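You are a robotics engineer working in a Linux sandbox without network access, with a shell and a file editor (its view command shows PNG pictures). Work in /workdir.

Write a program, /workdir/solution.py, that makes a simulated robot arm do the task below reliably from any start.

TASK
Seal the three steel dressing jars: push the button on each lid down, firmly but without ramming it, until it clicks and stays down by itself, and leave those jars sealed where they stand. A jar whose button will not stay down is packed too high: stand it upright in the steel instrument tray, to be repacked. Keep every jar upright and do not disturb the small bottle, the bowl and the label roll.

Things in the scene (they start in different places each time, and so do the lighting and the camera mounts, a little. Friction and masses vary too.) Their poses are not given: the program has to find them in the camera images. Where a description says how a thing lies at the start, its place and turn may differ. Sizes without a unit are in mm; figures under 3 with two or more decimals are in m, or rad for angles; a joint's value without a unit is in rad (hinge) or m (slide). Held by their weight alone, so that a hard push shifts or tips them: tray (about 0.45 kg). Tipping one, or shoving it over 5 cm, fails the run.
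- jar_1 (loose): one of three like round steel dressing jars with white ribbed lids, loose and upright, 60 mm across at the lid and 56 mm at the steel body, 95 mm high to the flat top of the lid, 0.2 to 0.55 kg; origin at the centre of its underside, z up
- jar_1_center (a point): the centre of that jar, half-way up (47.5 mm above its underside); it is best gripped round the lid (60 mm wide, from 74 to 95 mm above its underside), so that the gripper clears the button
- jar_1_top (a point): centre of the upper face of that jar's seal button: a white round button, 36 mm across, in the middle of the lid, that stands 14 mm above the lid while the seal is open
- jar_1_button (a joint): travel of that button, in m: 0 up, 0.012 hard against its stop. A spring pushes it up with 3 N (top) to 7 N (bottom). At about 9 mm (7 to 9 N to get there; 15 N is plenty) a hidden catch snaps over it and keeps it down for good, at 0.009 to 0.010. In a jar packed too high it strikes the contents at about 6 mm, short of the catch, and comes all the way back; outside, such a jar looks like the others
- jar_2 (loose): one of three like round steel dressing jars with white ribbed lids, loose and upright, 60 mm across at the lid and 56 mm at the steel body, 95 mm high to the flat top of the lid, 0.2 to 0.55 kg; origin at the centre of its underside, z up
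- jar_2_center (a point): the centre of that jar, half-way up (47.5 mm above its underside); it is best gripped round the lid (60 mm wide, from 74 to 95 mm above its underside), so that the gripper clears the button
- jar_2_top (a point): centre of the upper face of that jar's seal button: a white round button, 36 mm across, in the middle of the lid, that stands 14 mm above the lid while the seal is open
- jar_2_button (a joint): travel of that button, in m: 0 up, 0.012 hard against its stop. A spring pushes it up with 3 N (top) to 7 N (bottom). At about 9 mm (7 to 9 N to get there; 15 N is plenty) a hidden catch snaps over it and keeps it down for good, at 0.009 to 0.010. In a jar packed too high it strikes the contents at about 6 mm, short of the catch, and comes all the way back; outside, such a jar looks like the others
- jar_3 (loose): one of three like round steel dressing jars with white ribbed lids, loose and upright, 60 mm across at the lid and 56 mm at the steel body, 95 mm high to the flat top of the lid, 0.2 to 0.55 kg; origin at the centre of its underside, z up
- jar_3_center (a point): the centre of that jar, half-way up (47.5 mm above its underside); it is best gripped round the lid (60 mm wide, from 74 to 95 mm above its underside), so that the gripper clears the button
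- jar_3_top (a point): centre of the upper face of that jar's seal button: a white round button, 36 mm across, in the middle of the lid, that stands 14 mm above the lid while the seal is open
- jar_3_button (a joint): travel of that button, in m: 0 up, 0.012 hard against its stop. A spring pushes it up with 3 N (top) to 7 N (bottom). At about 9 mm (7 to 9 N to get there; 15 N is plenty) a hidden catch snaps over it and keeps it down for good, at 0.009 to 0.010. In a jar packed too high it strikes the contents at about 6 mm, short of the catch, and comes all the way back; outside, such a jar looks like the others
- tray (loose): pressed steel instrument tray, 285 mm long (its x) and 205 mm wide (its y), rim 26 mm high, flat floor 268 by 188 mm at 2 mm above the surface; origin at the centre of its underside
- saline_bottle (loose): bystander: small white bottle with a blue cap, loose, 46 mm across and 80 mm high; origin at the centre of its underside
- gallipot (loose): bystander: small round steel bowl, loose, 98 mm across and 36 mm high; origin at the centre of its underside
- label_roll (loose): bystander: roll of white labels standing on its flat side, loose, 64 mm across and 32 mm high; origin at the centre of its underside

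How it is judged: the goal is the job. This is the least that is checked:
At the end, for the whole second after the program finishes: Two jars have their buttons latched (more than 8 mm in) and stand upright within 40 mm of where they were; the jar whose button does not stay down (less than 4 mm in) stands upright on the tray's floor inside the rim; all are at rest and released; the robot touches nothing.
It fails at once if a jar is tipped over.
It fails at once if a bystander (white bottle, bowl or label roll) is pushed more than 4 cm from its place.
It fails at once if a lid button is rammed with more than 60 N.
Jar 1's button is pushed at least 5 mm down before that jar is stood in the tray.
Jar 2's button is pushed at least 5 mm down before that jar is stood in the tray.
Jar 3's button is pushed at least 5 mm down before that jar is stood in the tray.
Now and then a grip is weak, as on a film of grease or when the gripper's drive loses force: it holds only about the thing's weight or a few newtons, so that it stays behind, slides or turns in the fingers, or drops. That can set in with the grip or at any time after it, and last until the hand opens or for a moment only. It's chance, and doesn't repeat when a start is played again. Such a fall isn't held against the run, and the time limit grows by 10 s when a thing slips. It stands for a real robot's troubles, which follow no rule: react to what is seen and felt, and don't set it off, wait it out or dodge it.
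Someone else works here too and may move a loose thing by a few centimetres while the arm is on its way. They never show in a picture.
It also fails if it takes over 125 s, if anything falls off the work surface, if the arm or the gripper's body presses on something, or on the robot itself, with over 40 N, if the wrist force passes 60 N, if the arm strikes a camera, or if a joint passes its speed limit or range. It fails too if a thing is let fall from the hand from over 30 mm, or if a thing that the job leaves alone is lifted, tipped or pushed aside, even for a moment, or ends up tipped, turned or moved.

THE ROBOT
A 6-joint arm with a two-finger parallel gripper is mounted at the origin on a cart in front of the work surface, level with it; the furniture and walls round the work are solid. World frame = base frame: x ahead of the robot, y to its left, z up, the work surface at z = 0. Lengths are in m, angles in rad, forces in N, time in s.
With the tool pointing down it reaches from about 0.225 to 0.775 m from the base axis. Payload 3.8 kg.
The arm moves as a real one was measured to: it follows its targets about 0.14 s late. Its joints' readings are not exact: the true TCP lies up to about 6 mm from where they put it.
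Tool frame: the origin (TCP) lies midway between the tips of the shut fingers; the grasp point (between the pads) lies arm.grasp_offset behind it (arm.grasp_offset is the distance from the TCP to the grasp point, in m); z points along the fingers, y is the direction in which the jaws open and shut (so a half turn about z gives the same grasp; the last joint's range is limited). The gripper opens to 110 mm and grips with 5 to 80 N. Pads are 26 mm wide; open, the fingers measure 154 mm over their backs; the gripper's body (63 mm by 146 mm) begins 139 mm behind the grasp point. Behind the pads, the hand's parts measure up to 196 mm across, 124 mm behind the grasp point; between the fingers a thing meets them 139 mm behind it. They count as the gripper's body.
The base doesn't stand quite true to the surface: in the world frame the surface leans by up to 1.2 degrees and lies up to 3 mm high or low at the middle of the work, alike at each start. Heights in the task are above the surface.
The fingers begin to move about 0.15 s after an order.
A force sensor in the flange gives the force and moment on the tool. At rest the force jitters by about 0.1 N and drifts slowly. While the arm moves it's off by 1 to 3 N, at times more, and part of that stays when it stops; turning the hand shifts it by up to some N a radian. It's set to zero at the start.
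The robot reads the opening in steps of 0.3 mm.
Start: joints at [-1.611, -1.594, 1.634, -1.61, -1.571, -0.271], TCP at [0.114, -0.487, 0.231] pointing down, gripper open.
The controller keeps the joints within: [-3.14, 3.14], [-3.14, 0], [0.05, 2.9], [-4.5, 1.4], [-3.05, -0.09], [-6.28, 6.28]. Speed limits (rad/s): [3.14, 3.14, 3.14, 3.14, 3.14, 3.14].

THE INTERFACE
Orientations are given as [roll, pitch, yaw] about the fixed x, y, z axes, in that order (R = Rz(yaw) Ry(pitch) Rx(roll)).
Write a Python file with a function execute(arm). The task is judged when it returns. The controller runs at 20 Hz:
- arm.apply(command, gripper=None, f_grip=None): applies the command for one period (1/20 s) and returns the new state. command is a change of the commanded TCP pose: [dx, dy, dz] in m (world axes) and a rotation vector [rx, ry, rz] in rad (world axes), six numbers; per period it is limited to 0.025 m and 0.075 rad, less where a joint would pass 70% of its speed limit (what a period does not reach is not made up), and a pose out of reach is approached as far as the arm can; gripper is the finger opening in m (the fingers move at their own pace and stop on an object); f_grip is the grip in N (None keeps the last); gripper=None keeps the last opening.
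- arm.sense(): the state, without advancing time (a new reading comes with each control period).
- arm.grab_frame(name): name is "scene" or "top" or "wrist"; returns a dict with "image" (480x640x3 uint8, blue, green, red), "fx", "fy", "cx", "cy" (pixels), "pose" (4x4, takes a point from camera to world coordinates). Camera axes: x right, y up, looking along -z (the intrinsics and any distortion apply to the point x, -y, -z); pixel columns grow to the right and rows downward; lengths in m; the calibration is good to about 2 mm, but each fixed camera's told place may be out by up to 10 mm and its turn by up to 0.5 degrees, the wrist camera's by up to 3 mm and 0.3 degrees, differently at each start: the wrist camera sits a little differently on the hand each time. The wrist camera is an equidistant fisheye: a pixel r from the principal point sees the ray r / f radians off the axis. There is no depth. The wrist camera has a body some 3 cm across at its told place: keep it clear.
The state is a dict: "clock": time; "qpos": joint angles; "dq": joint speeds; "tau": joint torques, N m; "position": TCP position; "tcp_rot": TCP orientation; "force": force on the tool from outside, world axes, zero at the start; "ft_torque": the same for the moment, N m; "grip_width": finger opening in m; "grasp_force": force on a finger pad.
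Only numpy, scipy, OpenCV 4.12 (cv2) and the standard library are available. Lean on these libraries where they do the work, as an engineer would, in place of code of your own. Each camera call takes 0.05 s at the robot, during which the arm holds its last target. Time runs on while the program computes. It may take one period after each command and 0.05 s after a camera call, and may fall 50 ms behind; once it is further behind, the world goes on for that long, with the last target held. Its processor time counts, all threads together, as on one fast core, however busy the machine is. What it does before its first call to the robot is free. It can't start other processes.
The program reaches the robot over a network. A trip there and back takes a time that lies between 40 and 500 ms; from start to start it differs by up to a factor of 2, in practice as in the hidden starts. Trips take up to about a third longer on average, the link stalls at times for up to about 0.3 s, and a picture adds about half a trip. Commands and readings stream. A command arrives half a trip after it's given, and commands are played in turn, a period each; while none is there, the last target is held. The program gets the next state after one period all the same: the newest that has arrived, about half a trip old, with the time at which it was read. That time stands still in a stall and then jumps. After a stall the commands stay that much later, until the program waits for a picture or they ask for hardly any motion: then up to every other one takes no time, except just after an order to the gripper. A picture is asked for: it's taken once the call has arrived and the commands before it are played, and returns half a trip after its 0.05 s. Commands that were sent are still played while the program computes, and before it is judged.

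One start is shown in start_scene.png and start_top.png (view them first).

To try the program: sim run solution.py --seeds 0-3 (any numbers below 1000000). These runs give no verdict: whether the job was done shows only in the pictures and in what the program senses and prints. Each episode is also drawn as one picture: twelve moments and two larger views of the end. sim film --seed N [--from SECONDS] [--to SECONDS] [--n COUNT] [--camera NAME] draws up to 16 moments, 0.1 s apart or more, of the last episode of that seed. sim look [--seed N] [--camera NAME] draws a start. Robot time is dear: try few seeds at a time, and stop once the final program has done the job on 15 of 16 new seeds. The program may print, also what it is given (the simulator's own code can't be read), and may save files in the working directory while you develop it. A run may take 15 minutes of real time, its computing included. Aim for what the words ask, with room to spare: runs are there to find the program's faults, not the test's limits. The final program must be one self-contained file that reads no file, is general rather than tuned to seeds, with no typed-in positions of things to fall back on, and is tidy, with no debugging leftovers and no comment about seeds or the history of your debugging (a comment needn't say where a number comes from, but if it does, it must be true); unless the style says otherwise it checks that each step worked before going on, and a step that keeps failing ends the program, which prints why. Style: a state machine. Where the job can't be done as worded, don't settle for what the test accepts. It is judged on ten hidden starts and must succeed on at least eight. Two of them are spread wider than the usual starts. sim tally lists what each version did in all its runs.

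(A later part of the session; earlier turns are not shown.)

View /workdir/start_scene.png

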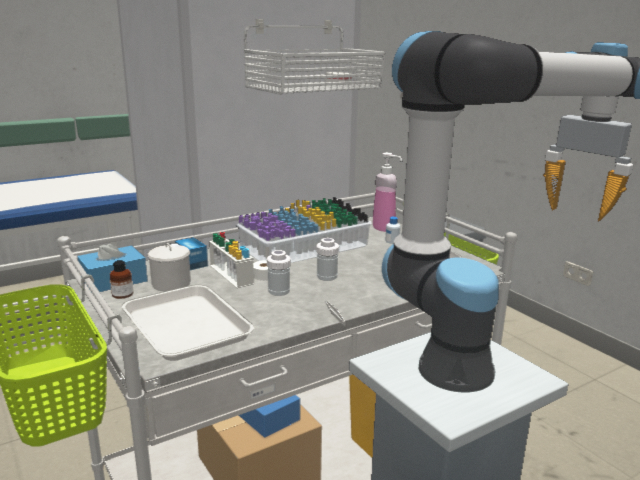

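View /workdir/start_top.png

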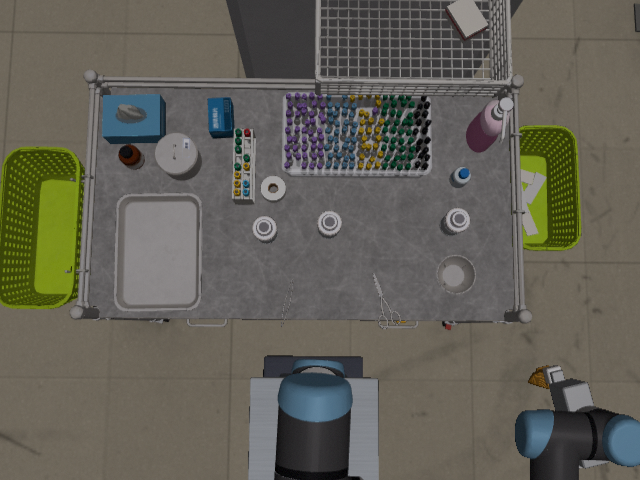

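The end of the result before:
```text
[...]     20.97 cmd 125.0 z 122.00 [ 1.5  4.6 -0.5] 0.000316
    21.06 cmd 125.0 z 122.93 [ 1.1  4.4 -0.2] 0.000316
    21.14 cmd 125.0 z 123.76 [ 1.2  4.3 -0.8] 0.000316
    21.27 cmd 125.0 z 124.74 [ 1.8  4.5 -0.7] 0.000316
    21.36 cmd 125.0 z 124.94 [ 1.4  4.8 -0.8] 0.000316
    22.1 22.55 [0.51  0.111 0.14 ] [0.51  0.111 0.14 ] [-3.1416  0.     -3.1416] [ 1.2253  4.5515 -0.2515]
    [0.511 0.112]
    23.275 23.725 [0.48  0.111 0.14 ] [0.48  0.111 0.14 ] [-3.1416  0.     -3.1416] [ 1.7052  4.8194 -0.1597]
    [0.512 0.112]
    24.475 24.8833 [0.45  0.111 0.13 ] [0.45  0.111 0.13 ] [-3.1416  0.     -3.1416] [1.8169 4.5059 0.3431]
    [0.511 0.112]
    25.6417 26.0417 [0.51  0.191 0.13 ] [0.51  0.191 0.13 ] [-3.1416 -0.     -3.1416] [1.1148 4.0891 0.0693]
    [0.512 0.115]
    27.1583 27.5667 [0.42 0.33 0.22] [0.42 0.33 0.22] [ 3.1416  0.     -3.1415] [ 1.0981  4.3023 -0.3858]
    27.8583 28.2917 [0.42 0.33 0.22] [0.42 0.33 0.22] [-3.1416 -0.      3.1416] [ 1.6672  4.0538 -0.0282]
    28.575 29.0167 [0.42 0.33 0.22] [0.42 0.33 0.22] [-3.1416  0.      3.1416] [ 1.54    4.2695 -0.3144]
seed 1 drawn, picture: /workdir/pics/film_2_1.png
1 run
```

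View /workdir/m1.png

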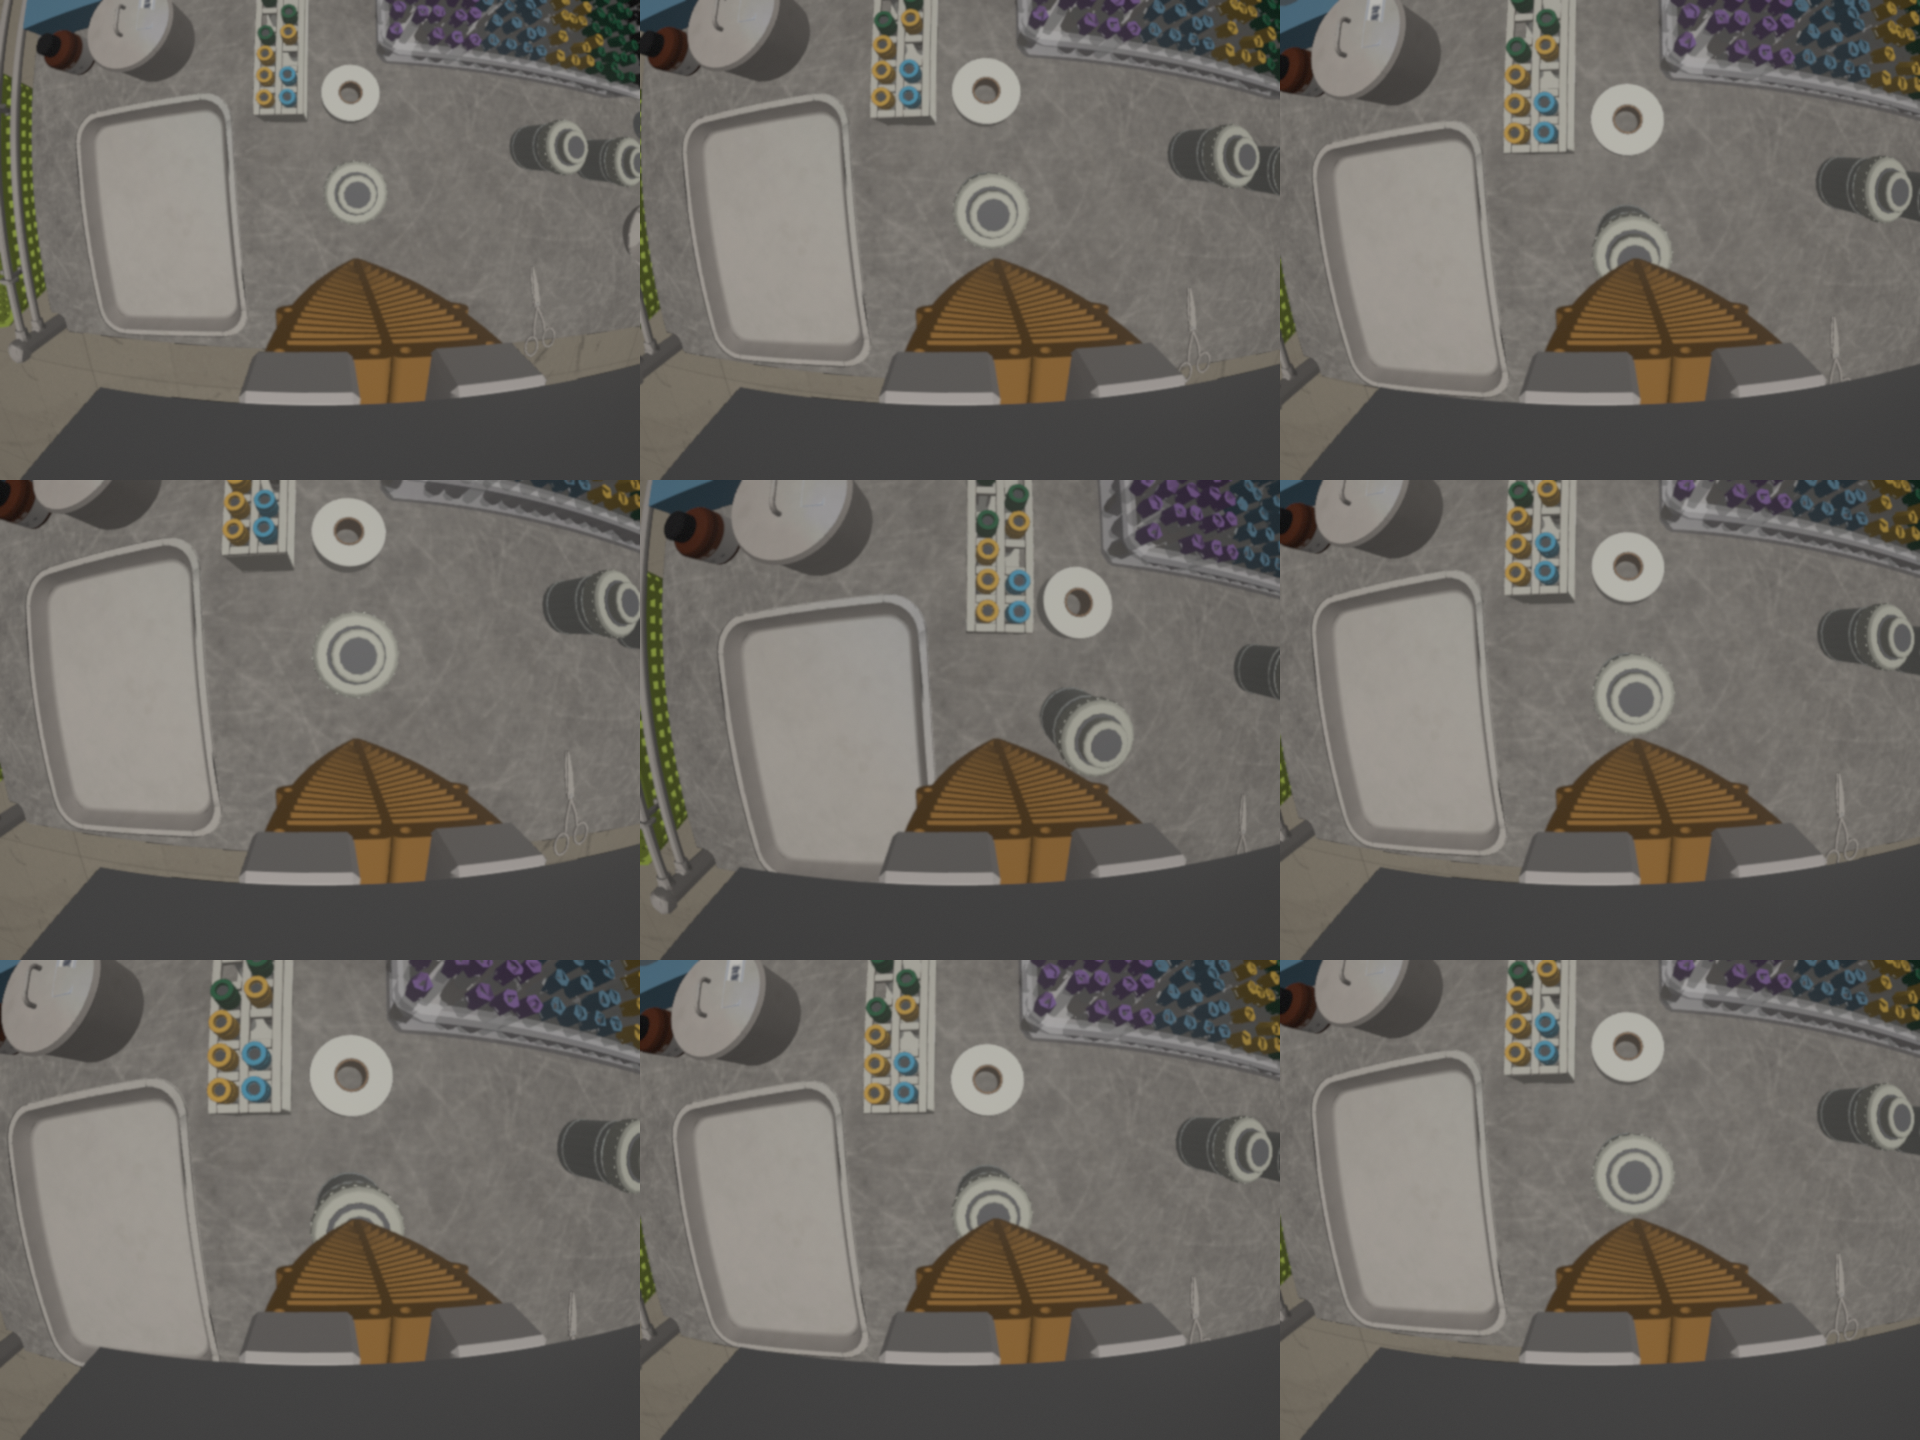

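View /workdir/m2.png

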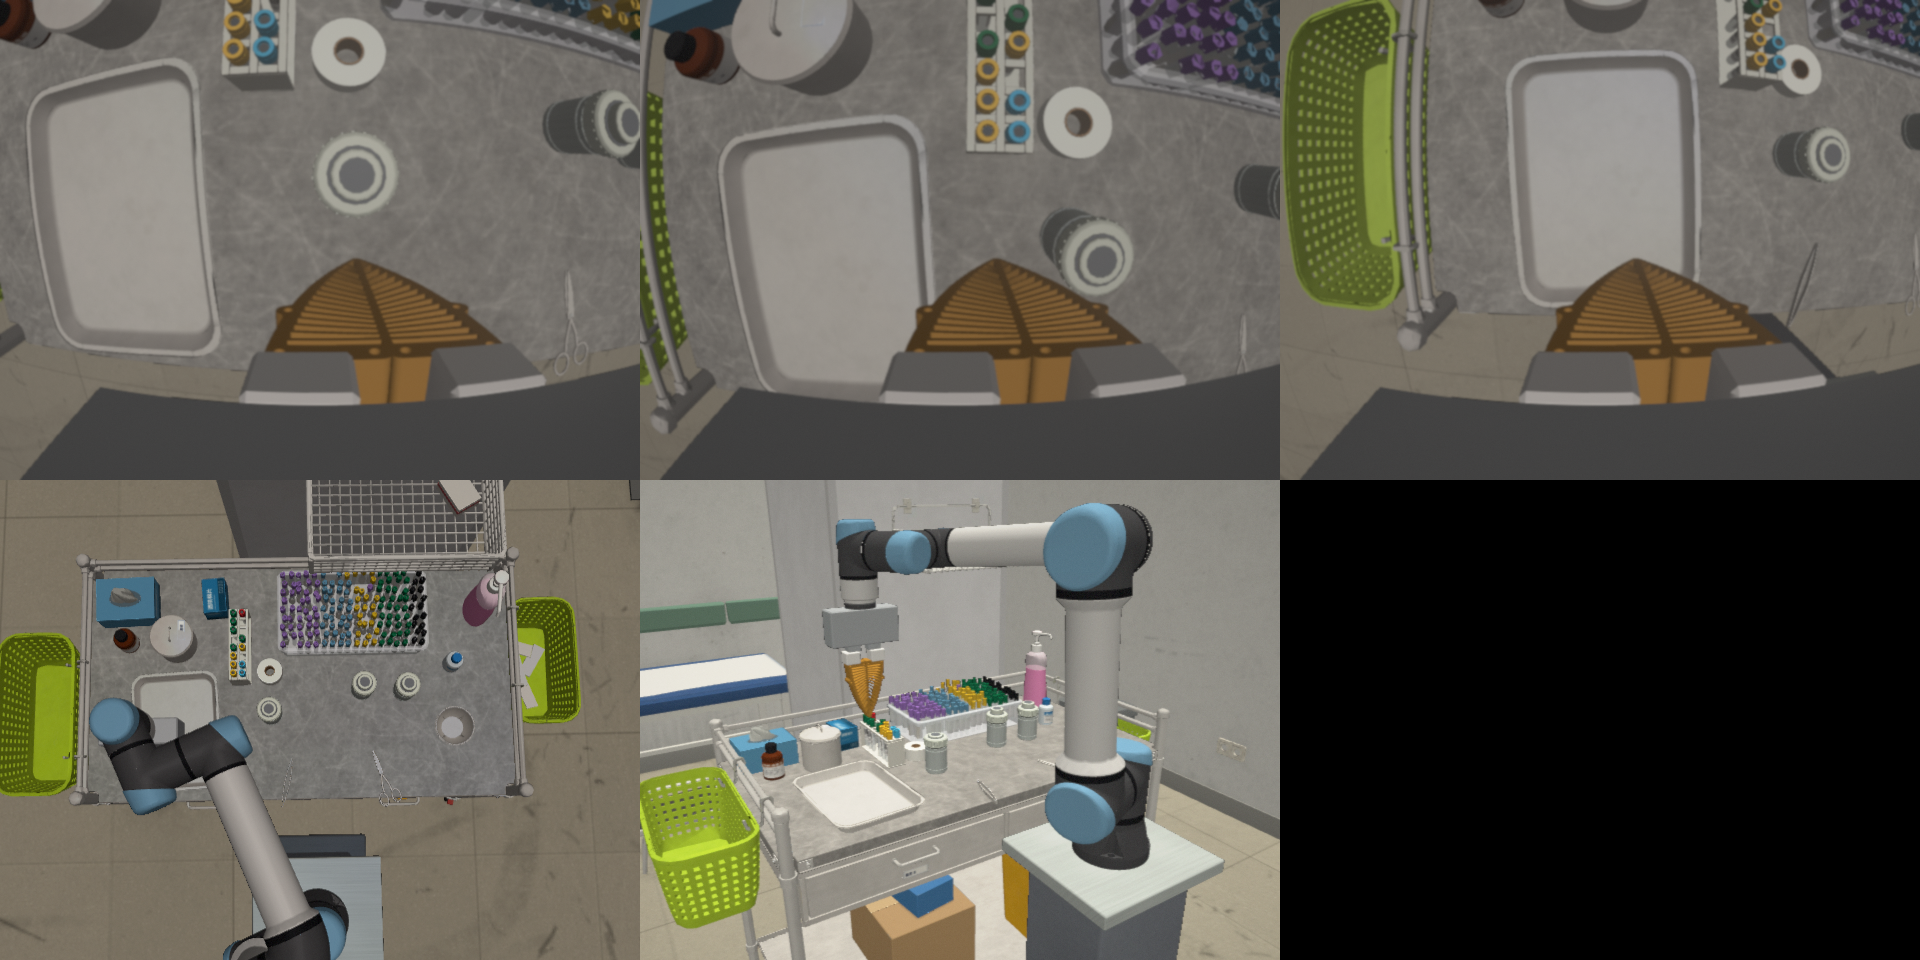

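```bash
cd /workdir; cat > solution.py <<'E'
"""Seal three dressing jars; stand a jar whose button will not latch in the tray.

The top camera gives a rough map. The wrist camera triangulates each button before
and after it is pushed, which shows whether it stayed down. All contacts are made
with the target only a little ahead of the last reading, so that the force is
bounded however late the readings come.
"""
from collections import Counter
from dataclasses import dataclass, field
from enum import Enum, auto

import cv2
import numpy as np
from scipy import ndimage, optimize, sparse
from scipy.sparse import csgraph

# Things (m)
JAR_COUNT = 3
JAR_RADIUS = 0.030
BUTTON_TOP = 0.109          # above the jar's underside, seal open
BUTTON_RADIUS = 0.018
DISC_RADIUS = 0.0125        # grey disc on the button's face
LID_MIDDLE = 0.086
LATCHED_DROP = 0.007        # a button seen this much lower has latched
OPEN_DROP = 0.003           # a button seen less than this lower has come back
TRAY_HALF = np.array([0.1425, 0.1025])
TRAY_CORNER = 0.030
TRAY_RIM = 0.026
TRAY_FLOOR = 0.002

# Motion (m, rad, s, N)
PERIOD = 0.05
REACH = (0.24, 0.76)
HOME_YAW = np.pi            # wrist camera on the far side of the hand
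HOVER = 0.030               # fingertips above an open button
CARRY_LIFT = 0.048          # clears the rim; the fingertips clear a dropped jar
HIGH_LIFT = 0.135           # clears the other jars, if there is no way round them
JAW_OPEN = 0.092
GRIP_FORCE = 50.0
PRESS_FORCE = 16.0
ARM_STIFFNESS = 15e3        # force per m between target and reading
CONTACT_STIFFNESS = 10e3    # force per m of target beyond a hard contact
UP = np.array([0.0, 0.0, 1.0])


class Failure(Exception):
    """A step cannot be completed."""


# ------------------------------------------------------------------ vision

class Grid:
    """A horizontal raster: rows along world x, columns along world y."""

    def __init__(self, centre, half, step):
        self.step = step
        self.origin = np.asarray(centre[:2]) - half
        self.shape = tuple(np.round(2 * np.ones(2) * half / step).astype(int) + 1)
        self.xy = self.point(np.moveaxis(np.indices(self.shape), 0, -1))

    def point(self, index):
        return self.origin + np.asarray(index) * self.step

    def cell(self, xy):
        index = np.round((np.asarray(xy) - self.origin) / self.step).astype(int)
        return tuple(np.moveaxis(np.clip(index, 0, np.array(self.shape) - 1), -1, 0))

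    def distance(self, xy):
        return np.linalg.norm(self.xy - xy, axis=-1)


def workspace(step):
    return Grid((np.mean(REACH), 0.0), np.array([0.30, 0.66]), step)


class View:
    """One picture with its calibration."""

    def __init__(self, frame, fisheye):
        self.image = frame["image"]
        self.rotation, self.eye = frame["pose"][:3, :3], frame["pose"][:3, 3]
        self.focal = np.array([frame["fx"], frame["fy"]])
        self.centre = np.array([frame["cx"], frame["cy"]])
        self.fisheye = fisheye

    def rectify(self, grid, z):
        """The picture as a plan view of the plane at height z."""
        points = np.dstack([grid.xy, np.full(grid.shape, z)])
        rays = (points - self.eye) @ self.rotation * [1, -1, -1]
        if self.fisheye:
            radial = np.hypot(rays[..., 0], rays[..., 1]) + 1e-12
            scale = np.arctan2(radial, rays[..., 2]) / radial
        else:
            scale = 1 / rays[..., 2]
        pixels = self.centre + self.focal * rays[..., :2] * scale[..., None]
        return cv2.remap(self.image, pixels.astype(np.float32), None, cv2.INTER_LINEAR,
                         borderMode=cv2.BORDER_REPLICATE)


def grey(image):
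    return cv2.cvtColor(image, cv2.COLOR_BGR2GRAY).astype(np.float32)


def heading(angle):
    return np.array([np.cos(angle), np.sin(angle)])


def match_rings(view, grid, z, bright_rings, radius, least):
    """Centres of a pattern of bright concentric rings at height z, best first."""
    r = Grid((0, 0), round(radius / grid.step) * grid.step, grid.step).distance((0, 0))
    pattern = sum(np.tanh((r - inner) / grid.step) - np.tanh((r - outer) / grid.step)
                  for inner, outer in bright_rings)
    window = (r <= radius) / np.count_nonzero(r <= radius)
    pattern = pattern - np.sum(pattern * window)
    pattern /= np.sqrt(np.sum(pattern ** 2 * window))
    plan = grey(view.rectify(grid, z))
    variance = cv2.filter2D(plan ** 2, -1, window) - cv2.filter2D(plan, -1, window) ** 2
    score = cv2.filter2D(plan, -1, pattern * window) / np.sqrt(np.maximum(variance, 50.0))
    peaks = (score == ndimage.maximum_filter(score, r.shape)) & (score > least)
    centres = []
    for i, j in sorted(np.argwhere(peaks[1:-1, 1:-1]) + 1, key=lambda p: -score[tuple(p)]):
        shift = [0.5 * (c - a) / max(2 * b - a - c, 1e-6)
                 for a, b, c in (score[i - 1:i + 2, j], score[i, j - 1:j + 2])]
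        centres.append(np.append(grid.point(np.add((i, j), shift)), z))
    return centres


def find_lids(view):
    """Jar tops in the top view: a white button rim inside a white lid."""
    rings = [(DISC_RADIUS, BUTTON_RADIUS), (0.022, JAR_RADIUS)]
    return match_rings(view, workspace(0.002), BUTTON_TOP, rings, 0.036, 0.45)


def find_buttons(view, near, half):
    """Upward-facing buttons in a wrist view, on the level of `near` and around it."""
    rings = [(DISC_RADIUS, BUTTON_RADIUS)]
    return match_rings(view, Grid(near, half, 0.001), near[2], rings, 0.0165, 0.80)


def triangulate(sightings):
    """The point nearest to the (eye, point) sight lines, and by how much they miss it."""
    rows, values = [], []
    for eye, point in sightings:
        ray = (point - eye) / np.linalg.norm(point - eye)
        rows.append(np.eye(3) - np.outer(ray, ray))
        values.append(rows[-1] @ eye)
    rows, values = np.vstack(rows), np.concatenate(values)
    point = np.linalg.lstsq(rows, values, rcond=None)[0]
    return point, np.linalg.norm(rows @ point - values)


@dataclass
class Tray:
    centre: np.ndarray
    angle: float

    def outside(self, xy):
        """Signed distance from the rim's outer edge, negative inside."""
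        axes = np.column_stack([heading(self.angle), heading(self.angle + np.pi / 2)])
        q = np.abs((xy - self.centre) @ axes) - (TRAY_HALF - TRAY_CORNER)
        return (np.linalg.norm(np.maximum(q, 0), axis=-1)
                + np.minimum(q.max(axis=-1), 0) - TRAY_CORNER)


def find_tray(view, grid, angles, surface):
    """The best match of a bright, plain rounded rectangle of the tray's size, or None."""
    plan = cv2.GaussianBlur(grey(view.rectify(grid, surface + TRAY_RIM)), (0, 0), 0.7)
    slope = np.array(np.gradient(np.log(plan + 10)))
    slope /= np.sqrt(np.sum(slope ** 2, axis=0) + 0.05 ** 2)
    roughness = np.sum(slope ** 2, axis=0)
    patch = Grid((0, 0), round(0.18 / grid.step) * grid.step, grid.step)
    best, best_score = None, 0.2
    for angle in angles:
        outside = Tray(np.zeros(2), angle).outside(patch.xy)
        edge = np.exp(-(outside / grid.step) ** 2)
        floor = outside < -0.03
        score = -0.3 * cv2.filter2D(roughness, -1, floor / floor.sum())
        for part, normal in zip(slope, np.gradient(outside, grid.step)):
            score -= cv2.filter2D(part, -1, normal * edge / edge.sum(),
                                  borderType=cv2.BORDER_CONSTANT)
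        peak = np.unravel_index(score.argmax(), score.shape)
        if score[peak] > best_score:
            best, best_score = Tray(grid.point(peak), angle), score[peak]
    return best


def find_clutter(view, lids, tray):
    """Points of the top view that are neither bare work surface, jar nor tray."""
    grid = workspace(0.003)
    lab = cv2.cvtColor(view.rectify(grid, BUTTON_TOP / 2), cv2.COLOR_BGR2LAB)
    lab = cv2.GaussianBlur(lab.astype(np.float32), (0, 0), 1.0)
    from_jars = np.min([grid.distance(lid[:2]) for lid in lids], axis=0)
    bare = np.median(lab[(from_jars > 0.05) & (from_jars < 0.10)], axis=0)
    odd = ((np.linalg.norm(lab[..., 1:] - bare[1:], axis=-1) > 6)
           | (np.abs(lab[..., 0] / bare[0] - 1) > 0.25))
    odd &= (from_jars > JAR_RADIUS + 0.022) & (tray.outside(grid.xy) > 0.015)
    return grid.xy[ndimage.binary_opening(odd, np.ones((5, 5)))]


# ---------------------------------------------------------------- planning

class Map:
    """Free distance round each point of the work surface."""

    def __init__(self, clutter, other_jars):
        self.grid = workspace(0.006)
        free = np.ones(self.grid.shape, bool)
        free[self.grid.cell(clutter)] = False
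        self.room = ndimage.distance_transform_edt(free) * self.grid.step
        for xy in other_jars:
            self.room = np.minimum(self.room, self.grid.distance(xy) - JAR_RADIUS)

    def least_room(self, points):
        return self.room[self.grid.cell(points)].min()

    def grip_yaw(self, xy):
        """The smallest turn of the hand that leaves the open fingers good room."""
        along = np.outer([-1, 1], JAW_OPEN / 2 + np.array([0.005, 0.02])).reshape(-1, 1)

        def merit(yaw):
            room = self.least_room(xy + along * heading(yaw + np.pi / 2))
            return min(room, 0.04) - 0.006 * abs(yaw - HOME_YAW)

        return max(HOME_YAW + np.radians(np.arange(-90, 91, 10)), key=merit)

    def route(self, start, goal, tray):
        """A smooth way for a jar that keeps off other things and crosses the rim briefly."""
        grid = self.grid
        cost = (1 + (np.maximum(JAR_RADIUS + 0.05 - self.room, 0) / 0.015) ** 3
                + 2 * (np.abs(tray.outside(grid.xy)) < JAR_RADIUS + 0.02)
                + 100 * (grid.distance((0, 0)) < REACH[0] + 0.04)).ravel()
        node = np.arange(cost.size).reshape(grid.shape)
        pairs = [(node[:-1], node[1:]), (node[:, :-1], node[:, 1:]),
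                 (node[:-1, :-1], node[1:, 1:]), (node[:-1, 1:], node[1:, :-1])]
        a, b = (np.concatenate([pair[k].ravel() for pair in pairs]) for k in (0, 1))
        xy = grid.xy.reshape(-1, 2)
        weight = (cost[a] + cost[b]) * np.linalg.norm(xy[a] - xy[b], axis=1)
        graph = sparse.csr_matrix((weight, (a, b)), shape=(cost.size, cost.size))
        _, onward = csgraph.dijkstra(graph, directed=False, indices=node[grid.cell(goal)],
                                     return_predecessors=True)
        way, at = [start], node[grid.cell(start)]
        while at >= 0:
            way.append(xy[at])
            at = onward[at]
        way = ndimage.gaussian_filter1d(np.array(way), 3, axis=0, mode="nearest")
        return np.vstack([start, way, goal])


# ------------------------------------------------------------------- robot

class Robot:
    """Moves the hand, pointing down, and keeps track of its commanded pose."""

    def __init__(self, arm):
        self.arm = arm
        self.state = arm.sense()
        self.target = np.array(self.state["position"], float)
        self.yaw = self.state["tcp_rot"][2] % (2 * np.pi)

    def step(self, target, turn=0.0, **grip):
        self.state = self.arm.apply([*(target - self.target), 0.0, 0.0, turn], **grip)
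        self.target, self.yaw = np.array(target), self.yaw + turn

    def hold(self, seconds):
        """Stand still; returns the median upward force meanwhile."""
        forces = []
        for _ in range(round(seconds / PERIOD)):
            self.step(self.target)
            forces.append(self.state["force"][2])
        return np.median(forces)

    def settle(self):
        """Wait until the readings show the hand at its target."""
        for _ in range(60):
            if np.linalg.norm(self.state["position"] - self.target) < 0.001:
                return
            self.step(self.target)
        self.target = np.array(self.state["position"], float)

    def follow(self, points, yaw=None, speed=0.3, accel=0.8, healthy=None):
        """Move smoothly along points; stops and returns False once healthy() fails."""
        way = np.vstack([self.target, points])
        along = np.append(0, np.cumsum(np.linalg.norm(np.diff(way, axis=0), axis=1) + 1e-9))
        turn = 0.0 if yaw is None else yaw - self.yaw
        ramp = max(min(speed / accel, np.sqrt(along[-1] / accel)), min(abs(turn), 0.4), 0.1)
        cruise = max(along[-1] / speed, abs(turn) / 1.2, ramp)
        t = (np.arange(np.ceil((cruise + ramp) / PERIOD)) + 0.5) * PERIOD
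        pace = np.minimum(np.minimum(t, t[::-1]), ramp)
        pace /= pace.sum()
        for share, done in zip(pace, np.cumsum(pace) * along[-1]):
            self.step(np.array([np.interp(done, along, axis) for axis in way.T]), turn * share)
            if healthy and not healthy():
                return False
        return True

    def to_height(self, z, **how):
        return self.follow([np.append(self.target[:2], z)], **how)

    def travel(self, goal, yaw):
        """Go to goal without moving sideways below its height or the present one."""
        z = max(self.target[2], goal[2])
        if z > self.target[2] + 0.01:
            self.to_height(z)
        if z > goal[2] + 0.02:
            self.follow([np.append(goal[:2], z)], yaw)
        self.follow([goal], yaw)

    def feel_down(self, lowest, zero, enough, most):
        """Descend until the force over zero is `enough` (True) or to `lowest` (False).

        The target never leads the newest reading by more than would give the force
        `most` if a hard stop lay right there.
        """
        for _ in range(round(20 / PERIOD)):
            z, force = self.state["position"][2], self.state["force"][2] - zero
            if force >= enough:
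                return True
            if z <= lowest:
                break
            limit = z - force / ARM_STIFFNESS - (most - force) / CONTACT_STIFFNESS
            self.step(self.target - UP * np.clip(self.target[2] - limit, 0, 0.0005))
        return False

    def set_jaws(self, width):
        self.step(self.target, gripper=width, f_grip=GRIP_FORCE)

    def wait_jaws(self, done):
        """Wait until done(state) holds and the fingers have stopped; False if it never does."""
        since = self.state
        for _ in range(round(3 / PERIOD)):
            self.step(self.target)
            if not done(self.state) or abs(self.state["grip_width"] - since["grip_width"]) > 5e-4:
                since = self.state
            elif self.state["clock"] - since["clock"] >= 0.2:
                return True
        return False

    def look(self, camera="wrist"):
        if camera == "wrist":
            self.hold(0.25)
        view = View(self.arm.grab_frame(camera), fisheye=camera == "wrist")
        self.state = self.arm.sense()
        return view


# ----------------------------------------------------------- state machine

class Status(Enum):
    OPEN = auto()
    SEALED = auto()
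    OVERPACKED = auto()
    IN_TRAY = auto()


class State(Enum):
    SURVEY = auto()
    CHOOSE = auto()
    LOCATE = auto()
    PRESS = auto()
    CHECK_SEAL = auto()
    CHECK_PLACE = auto()
    GRIP = auto()
    LIFT = auto()
    CARRY = auto()
    ENTER_TRAY = auto()
    SET_DOWN = auto()
    FINISH = auto()
    DONE = auto()


@dataclass(eq=False)
class Jar:
    top: np.ndarray                 # centre of the button's face, as last seen
    open_height: float = None       # height of that face before the first push
    status: Status = Status.OPEN
    tries: Counter = field(default_factory=Counter)


class Job:
    """Each state is the method of the same name, which returns the next state."""

    def __init__(self, arm):
        self.robot = Robot(arm)
        self.grip_height = LID_MIDDLE - arm.grasp_offset    # TCP above a held jar's underside
        self.jars, self.jar = [], None
        self.tray = self.clutter = self.way = None
        self.aligned = False        # whether the top view's map is tied to the wrist view's
        self.pushed_at = None       # where the last push reached its full force
        self.in_hand = None         # the button relative to the TCP when gripped
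        self.lift_height = CARRY_LIFT

    def run(self):
        state = State.SURVEY
        try:
            while state is not State.DONE:
                state = getattr(self, state.name.lower())()
        except Failure as failure:
            self.say(f"stopped in {state.name}: {failure}")
            self.withdraw()

    # helpers

    def say(self, text):
        print(f"[{self.robot.state['clock']:5.1f} s] {text}")

    def attempt(self, step, most):
        self.jar.tries[step] += 1
        if self.jar.tries[step] > most:
            raise Failure(f"{step} the jar at {self.jar.top[:2].round(3)} failed {most} times")

    def withdraw(self):
        self.robot.to_height(max(self.robot.target[2], BUTTON_TOP + 2 * HOVER))
        self.robot.settle()

    def surface(self, xy):
        """Height of the work surface at xy, from a gently leaning plane through the jars."""
        seen = [jar for jar in self.jars if jar.open_height is not None]
        if not seen:
            return 0.0
        feet = np.array([jar.foot for jar in seen])
        mean = feet.mean(axis=0)
        across, rise = (feet - mean)[:, :2], (feet - mean)[:, 2]
        lean = np.linalg.solve(across.T @ across + 0.003 * np.eye(2), across.T @ rise)
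        return mean[2] + (xy - mean[:2]) @ lean

    def above_surface(self, way, height):
        return np.column_stack([way, self.surface(way) + height])

    def spot_jar(self, side=0.0, yaw=HOME_YAW):
        """Look at the jar from just short of it; updates the jars seen. The view, or None."""
        jar = self.jar
        xy = jar.top[:2] + 0.035 * heading(yaw) + (0.0, side)
        self.robot.travel(np.append(xy, self.surface(xy) + BUTTON_TOP + HOVER), yaw)
        view = self.robot.look()
        buttons = find_buttons(view, jar.top, 0.16)
        if not buttons:
            return None
        gaps = np.array([[np.linalg.norm((other.top - button)[:2]) for button in buttons]
                         for other in self.jars])
        spotted = False
        for i, j in zip(*optimize.linear_sum_assignment(np.minimum(gaps, 0.15) ** 2)):
            if gaps[i, j] < (0.15 if self.jars[i] is jar else 0.07):
                self.jars[i].top[:2] = buttons[j][:2]
                spotted |= self.jars[i] is jar
        return view if spotted else None

    def measure_jar(self, near_first):
        """Triangulate the jar's button from two wrist views; returns the last view."""
        jar = self.jar
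        sides = [-np.copysign(0.09, jar.top[1]), 0.0]
        for _ in range(3):
            sightings = []
            for side in sides[::-1] if near_first else sides:
                view = self.spot_jar(side)
                if view:
                    sightings.append((view.eye, jar.top.copy()))
            if len(sightings) == 2:
                top, miss = triangulate(sightings)
                if miss < 0.002 and -0.025 < top[2] - self.surface(top[:2]) - BUTTON_TOP < 0.018:
                    jar.top = top
                    return view
            self.say("no consistent sight of the button; looking again")
        raise Failure(f"no upright jar is to be seen near {jar.top[:2].round(3)}")

    def spot_tray(self, view):
        """Update the tray's pose from a wrist view; False if it is not seen."""
        angles = self.tray.angle + np.radians(np.arange(-15, 16, 3))
        tray = find_tray(view, Grid(self.tray.centre, 0.26, 0.004), angles,
                         self.surface(self.tray.centre))
        self.tray = tray or self.tray
        return tray is not None

    def tray_spot(self):
        """The free place nearest to the middle of the tray."""
        taken = [jar.top[:2] for jar in self.jars if jar.status is Status.IN_TRAY]
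        for offset in (0.0, -0.08, 0.08):
            spot = self.tray.centre + offset * heading(self.tray.angle)
            if all(np.linalg.norm(spot - xy) > 2 * JAR_RADIUS + 0.01 for xy in taken):
                return spot
        raise Failure("there is no room left in the tray")

    def holding(self):
        """Whether the fingers feel a firm grip on the lid."""
        state = self.robot.state
        return (abs(state["grip_width"] - 2 * JAR_RADIUS) < 0.008
                and state["grasp_force"] > 0.3 * GRIP_FORCE)

    def seated(self, view):
        """Whether the jar is still held, and seen in the hand where it was gripped."""
        expected = self.robot.target + self.in_hand
        return self.holding() and any(np.linalg.norm(button - expected) < 0.003
                                      for button in find_buttons(view, expected, 0.04))

    def slipped(self):
        self.say("the jar is slipping; putting it down to grip it anew")
        return State.SET_DOWN

    # states

    def survey(self):
        self.robot.set_jaws(0.0)
        for _ in range(3):
            view = self.robot.look("top")
            lids = find_lids(view)[:JAR_COUNT]
            self.tray = find_tray(view, workspace(0.004), np.radians(np.arange(-90, 90, 4)), 0.0)
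            if len(lids) == JAR_COUNT and self.tray:
                self.clutter = find_clutter(view, lids, self.tray)
                self.jars = [Jar(lid) for lid in lids]
                return State.CHOOSE
        raise Failure(f"the top view shows {len(lids)} jars and {'a' if self.tray else 'no'} tray")
E
mkdir -p looks; for s in $(seq 100 139); do p=$(sim look --seed $s --camera top | awk '{print $2}'); cp $p looks/$s.png; done
cat > t1.py <<'E'
import pickle,glob,cv2,numpy as np,time
import re
src=open('solution.py').read().replace("centres.append(np.append","SC.append(round(float(score[i,j]),2));centres.append(np.append").replace("    return best\n","    SC.append(('T',round(float(best_score),2)));return best\n").replace("0.036, 0.45","0.036, 0.35").replace("0.0165, 0.80","0.0165, 0.6")
SC=[];exec(src)
s,F=pickle.load(open(glob.glob('d/p0_*')[0],'rb'));T=[]
for p in sorted(glob.glob('looks/*')):
    f=dict(F['top'],image=cv2.imread(p));v=View(f,False);SC.clear();t=time.process_time()
    l=find_lids(v);tr=find_tray(v,workspace(.004),np.radians(np.arange(-90,90,4)),0.);c=find_clutter(v,l[:3],tr)
    print(p,SC[:5],SC[-1],round(time.process_time()-t,2))
    g=workspace(.003);im=v.rectify(g,.06);im[g.cell(c)]=im[g.cell(c)]//2+np.uint8([0,0,110]);im[abs(tr.outside(g.xy))<.002]=(0,255,0)
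    for q in l[:3]: im[abs(g.distance(q[:2])-.04)<.002]=(255,255,0)
    T.append(im[::-1,::-1])
cv2.imwrite('m1.png',np.vstack([np.hstack(T[i:i+4]) for i in range(0,40,4)]))
L,W=pickle.load(open('d/p1.pkl','rb'));S=[]
for f in W[:12]:
    v=View(f,True);SC.clear();b=find_buttons(v,np.array([.51,.11,.109]),.25);tr=find_tray(v,Grid((.465,.359),.26,.004),np.radians(np.arange(-15,16,3)),0)
    print(b[0].round(4) if b else None,SC,tr);S.append((v.eye,b[0] if b else None))
print(triangulate([S[4],S[5]]),triangulate([S[8],S[10]]))
E
python3 t1.py
```

View /workdir/m1.png

```text
looks/100.png [0.8, 0.67, 0.65, 0.61, ('T', 0.45)] ('T', 0.45) 0.74
looks/101.png [0.77, 0.66, 0.63, 0.6, 0.36] ('T', 0.51) 0.5
looks/102.png [0.76, 0.73, 0.71, 0.68, 0.35] ('T', 0.38) 0.59
looks/103.png [0.8, 0.69, 0.68, 0.67, 0.42] ('T', 0.43) 0.53
looks/104.png [0.79, 0.75, 0.72, 0.69, 0.36] ('T', 0.49) 0.53
looks/105.png [0.8, 0.64, 0.64, 0.63, 0.39] ('T', 0.43) 0.55
looks/106.png [0.82, 0.7, 0.69, 0.67, 0.41] ('T', 0.49) 0.57
looks/107.png [0.79, 0.73, 0.72, 0.7, 0.39] ('T', 0.53) 0.66
looks/108.png [0.8, 0.74, 0.71, 0.71, 0.36] ('T', 0.46) 0.61
looks/109.png [0.8, 0.73, 0.71, 0.67, 0.4] ('T', 0.54) 0.52
looks/110.png [0.77, 0.74, 0.68, 0.67, 0.38] ('T', 0.42) 0.61
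looks/111.png [0.79, 0.75, 0.73, 0.71, 0.38] ('T', 0.55) 0.52
looks/112.png [0.81, 0.77, 0.74, 0.71, 0.42] ('T', 0.43) 0.56
looks/113.png [0.8, 0.71, 0.7, 0.68, 0.39] ('T', 0.41) 0.58
looks/114.png [0.81, 0.74, 0.72, 0.71, 0.4] ('T', 0.47) 0.58
looks/115.png [0.79, 0.77, 0.76, 0.71, 0.38] ('T', 0.5) 0.54
looks/116.png [0.79, 0.73, 0.71, 0.67, 0.39] ('T', 0.55) 0.49
looks/117.png [0.8, 0.71, 0.69, 0.69, 0.37] ('T', 0.4) 0.52
looks/118.png [0.78, 0.65, 0.65, 0.64, 0.38] ('T', 0.43) 0.51
looks/119.png [0.78, 0.7, 0.69, 0.67, 0.4] ('T', 0.44) 0.51
looks/120.png [0.79, 0.62, 0.61, 0.6, 0.39] ('T', 0.46) 0.68
looks/121.png [0.78, 0.69, 0.68, 0.65, 0.35] ('T', 0.4) 0.62
looks/122.png [0.81, 0.78, 0.77, 0.69, 0.39] ('T', 0.52) 0.62
looks/123.png [0.79, 0.73, 0.72, 0.64, 0.37] ('T', 0.41) 0.51
looks/124.png [0.79, 0.63, 0.63, 0.63, 0.35] ('T', 0.38) 0.55
looks/125.png [0.8, 0.77, 0.73, 0.71, 0.41] ('T', 0.42) 0.59
looks/126.png [0.8, 0.7, 0.69, 0.69, 0.35] ('T', 0.53) 0.6
looks/127.png [0.81, 0.77, 0.76, 0.74, 0.37] ('T', 0.49) 0.56
looks/128.png [0.81, 0.73, 0.73, 0.73, 0.35] ('T', 0.55) 0.5
looks/129.png [0.8, 0.71, 0.66, 0.65, 0.36] ('T', 0.54) 0.53
looks/130.png [0.8, 0.7, 0.69, 0.62, 0.41] ('T', 0.52) 0.53
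looks/131.png [0.79, 0.65, 0.63, 0.6, 0.39] ('T', 0.51) 0.52
looks/132.png [0.82, 0.72, 0.72, 0.71, 0.36] ('T', 0.52) 0.51
looks/133.png [0.79, 0.71, 0.7, 0.68, 0.45] ('T', 0.47) 0.54
looks/134.png [0.81, 0.77, 0.74, 0.72, 0.35] ('T', 0.44) 0.6
looks/135.png [0.79, 0.67, 0.62, 0.61, 0.36] ('T', 0.48) 0.59
looks/136.png [0.77, 0.65, 0.64, 0.62, 0.36] ('T', 0.43) 0.51
looks/137.png [0.8, 0.77, 0.74, 0.72, 0.38] ('T', 0.48) 0.68
looks/138.png [0.79, 0.72, 0.71, 0.7, 0.35] ('T', 0.58) 0.67
looks/139.png [0.8, 0.72, 0.71, 0.69, 0.44] ('T', 0.42) 0.71
[ 0.5692 -0.1245  0.109 ] [0.97, 0.96, 0.84, 0.6, ('T', 0.5)] Tray(centre=array([0.461, 0.355]), angle=np.float64(0.05235987755982989))
[ 0.569  -0.1254  0.109 ] [0.97, 0.97, 0.79, 0.6, ('T', 0.44)] Tray(centre=array([0.497, 0.355]), angle=np.float64(0.05235987755982989))
[ 0.5683 -0.1253  0.109 ] [0.97, 0.77, 0.62, ('T', 0.53)] Tray(centre=array([0.461, 0.351]), angle=np.float64(0.05235987755982989))
[0.5104 0.1111 0.109 ] [0.97, 0.95, 0.75, ('T', 0.44)] Tray(centre=array([0.493, 0.355]), angle=np.float64(0.05235987755982989))
[0.5089 0.1112 0.109 ] [0.98, 0.75, ('T', 0.47)] Tray(centre=array([0.477, 0.355]), angle=np.float64(0.05235987755982989))
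[ 0.5691 -0.1258  0.109 ] [0.98, 0.98, 0.77, ('T', 0.44)] Tray(centre=array([0.497, 0.355]), angle=np.float64(0.05235987755982989))
[0.607  0.1182 0.109 ] [0.71, 0.65, ('T', 0.44)] Tray(centre=array([0.497, 0.355]), angle=np.float64(0.05235987755982989))
[ 0.5683 -0.1253  0.109 ] [0.97, 0.77, 0.62, ('T', 0.53)] Tray(centre=array([0.461, 0.351]), angle=np.float64(0.05235987755982989))
[ 0.5691 -0.1258  0.109 ] [0.98, 0.91, 0.76, 0.6, ('T', 0.44)] Tray(centre=array([0.497, 0.355]), angle=np.float64(0.05235987755982989))
[ 0.5698 -0.1264  0.109 ] [0.95, 0.91, 0.75, ('T', 0.44)] Tray(centre=array([0.493, 0.355]), angle=np.float64(0.05235987755982989))
[0.5117 0.1151 0.109 ] [0.91, 0.75, ('T', 0.47)] Tray(centre=array([0.477, 0.355]), angle=np.float64(0.05235987755982989))
[0.5082 0.1176 0.109 ] [0.92, 0.84, 0.64, 0.62, ('T', 0.42)] Tray(centre=array([0.453, 0.359]), angle=np.float64(0.05235987755982989))
(array([0.56650063, 0.22241803, 0.41621956]), np.float64(0.045637760979318154)) (array([0.56656343, 0.22376589, 0.41919438]), np.float64(0.045140979288048055))
```

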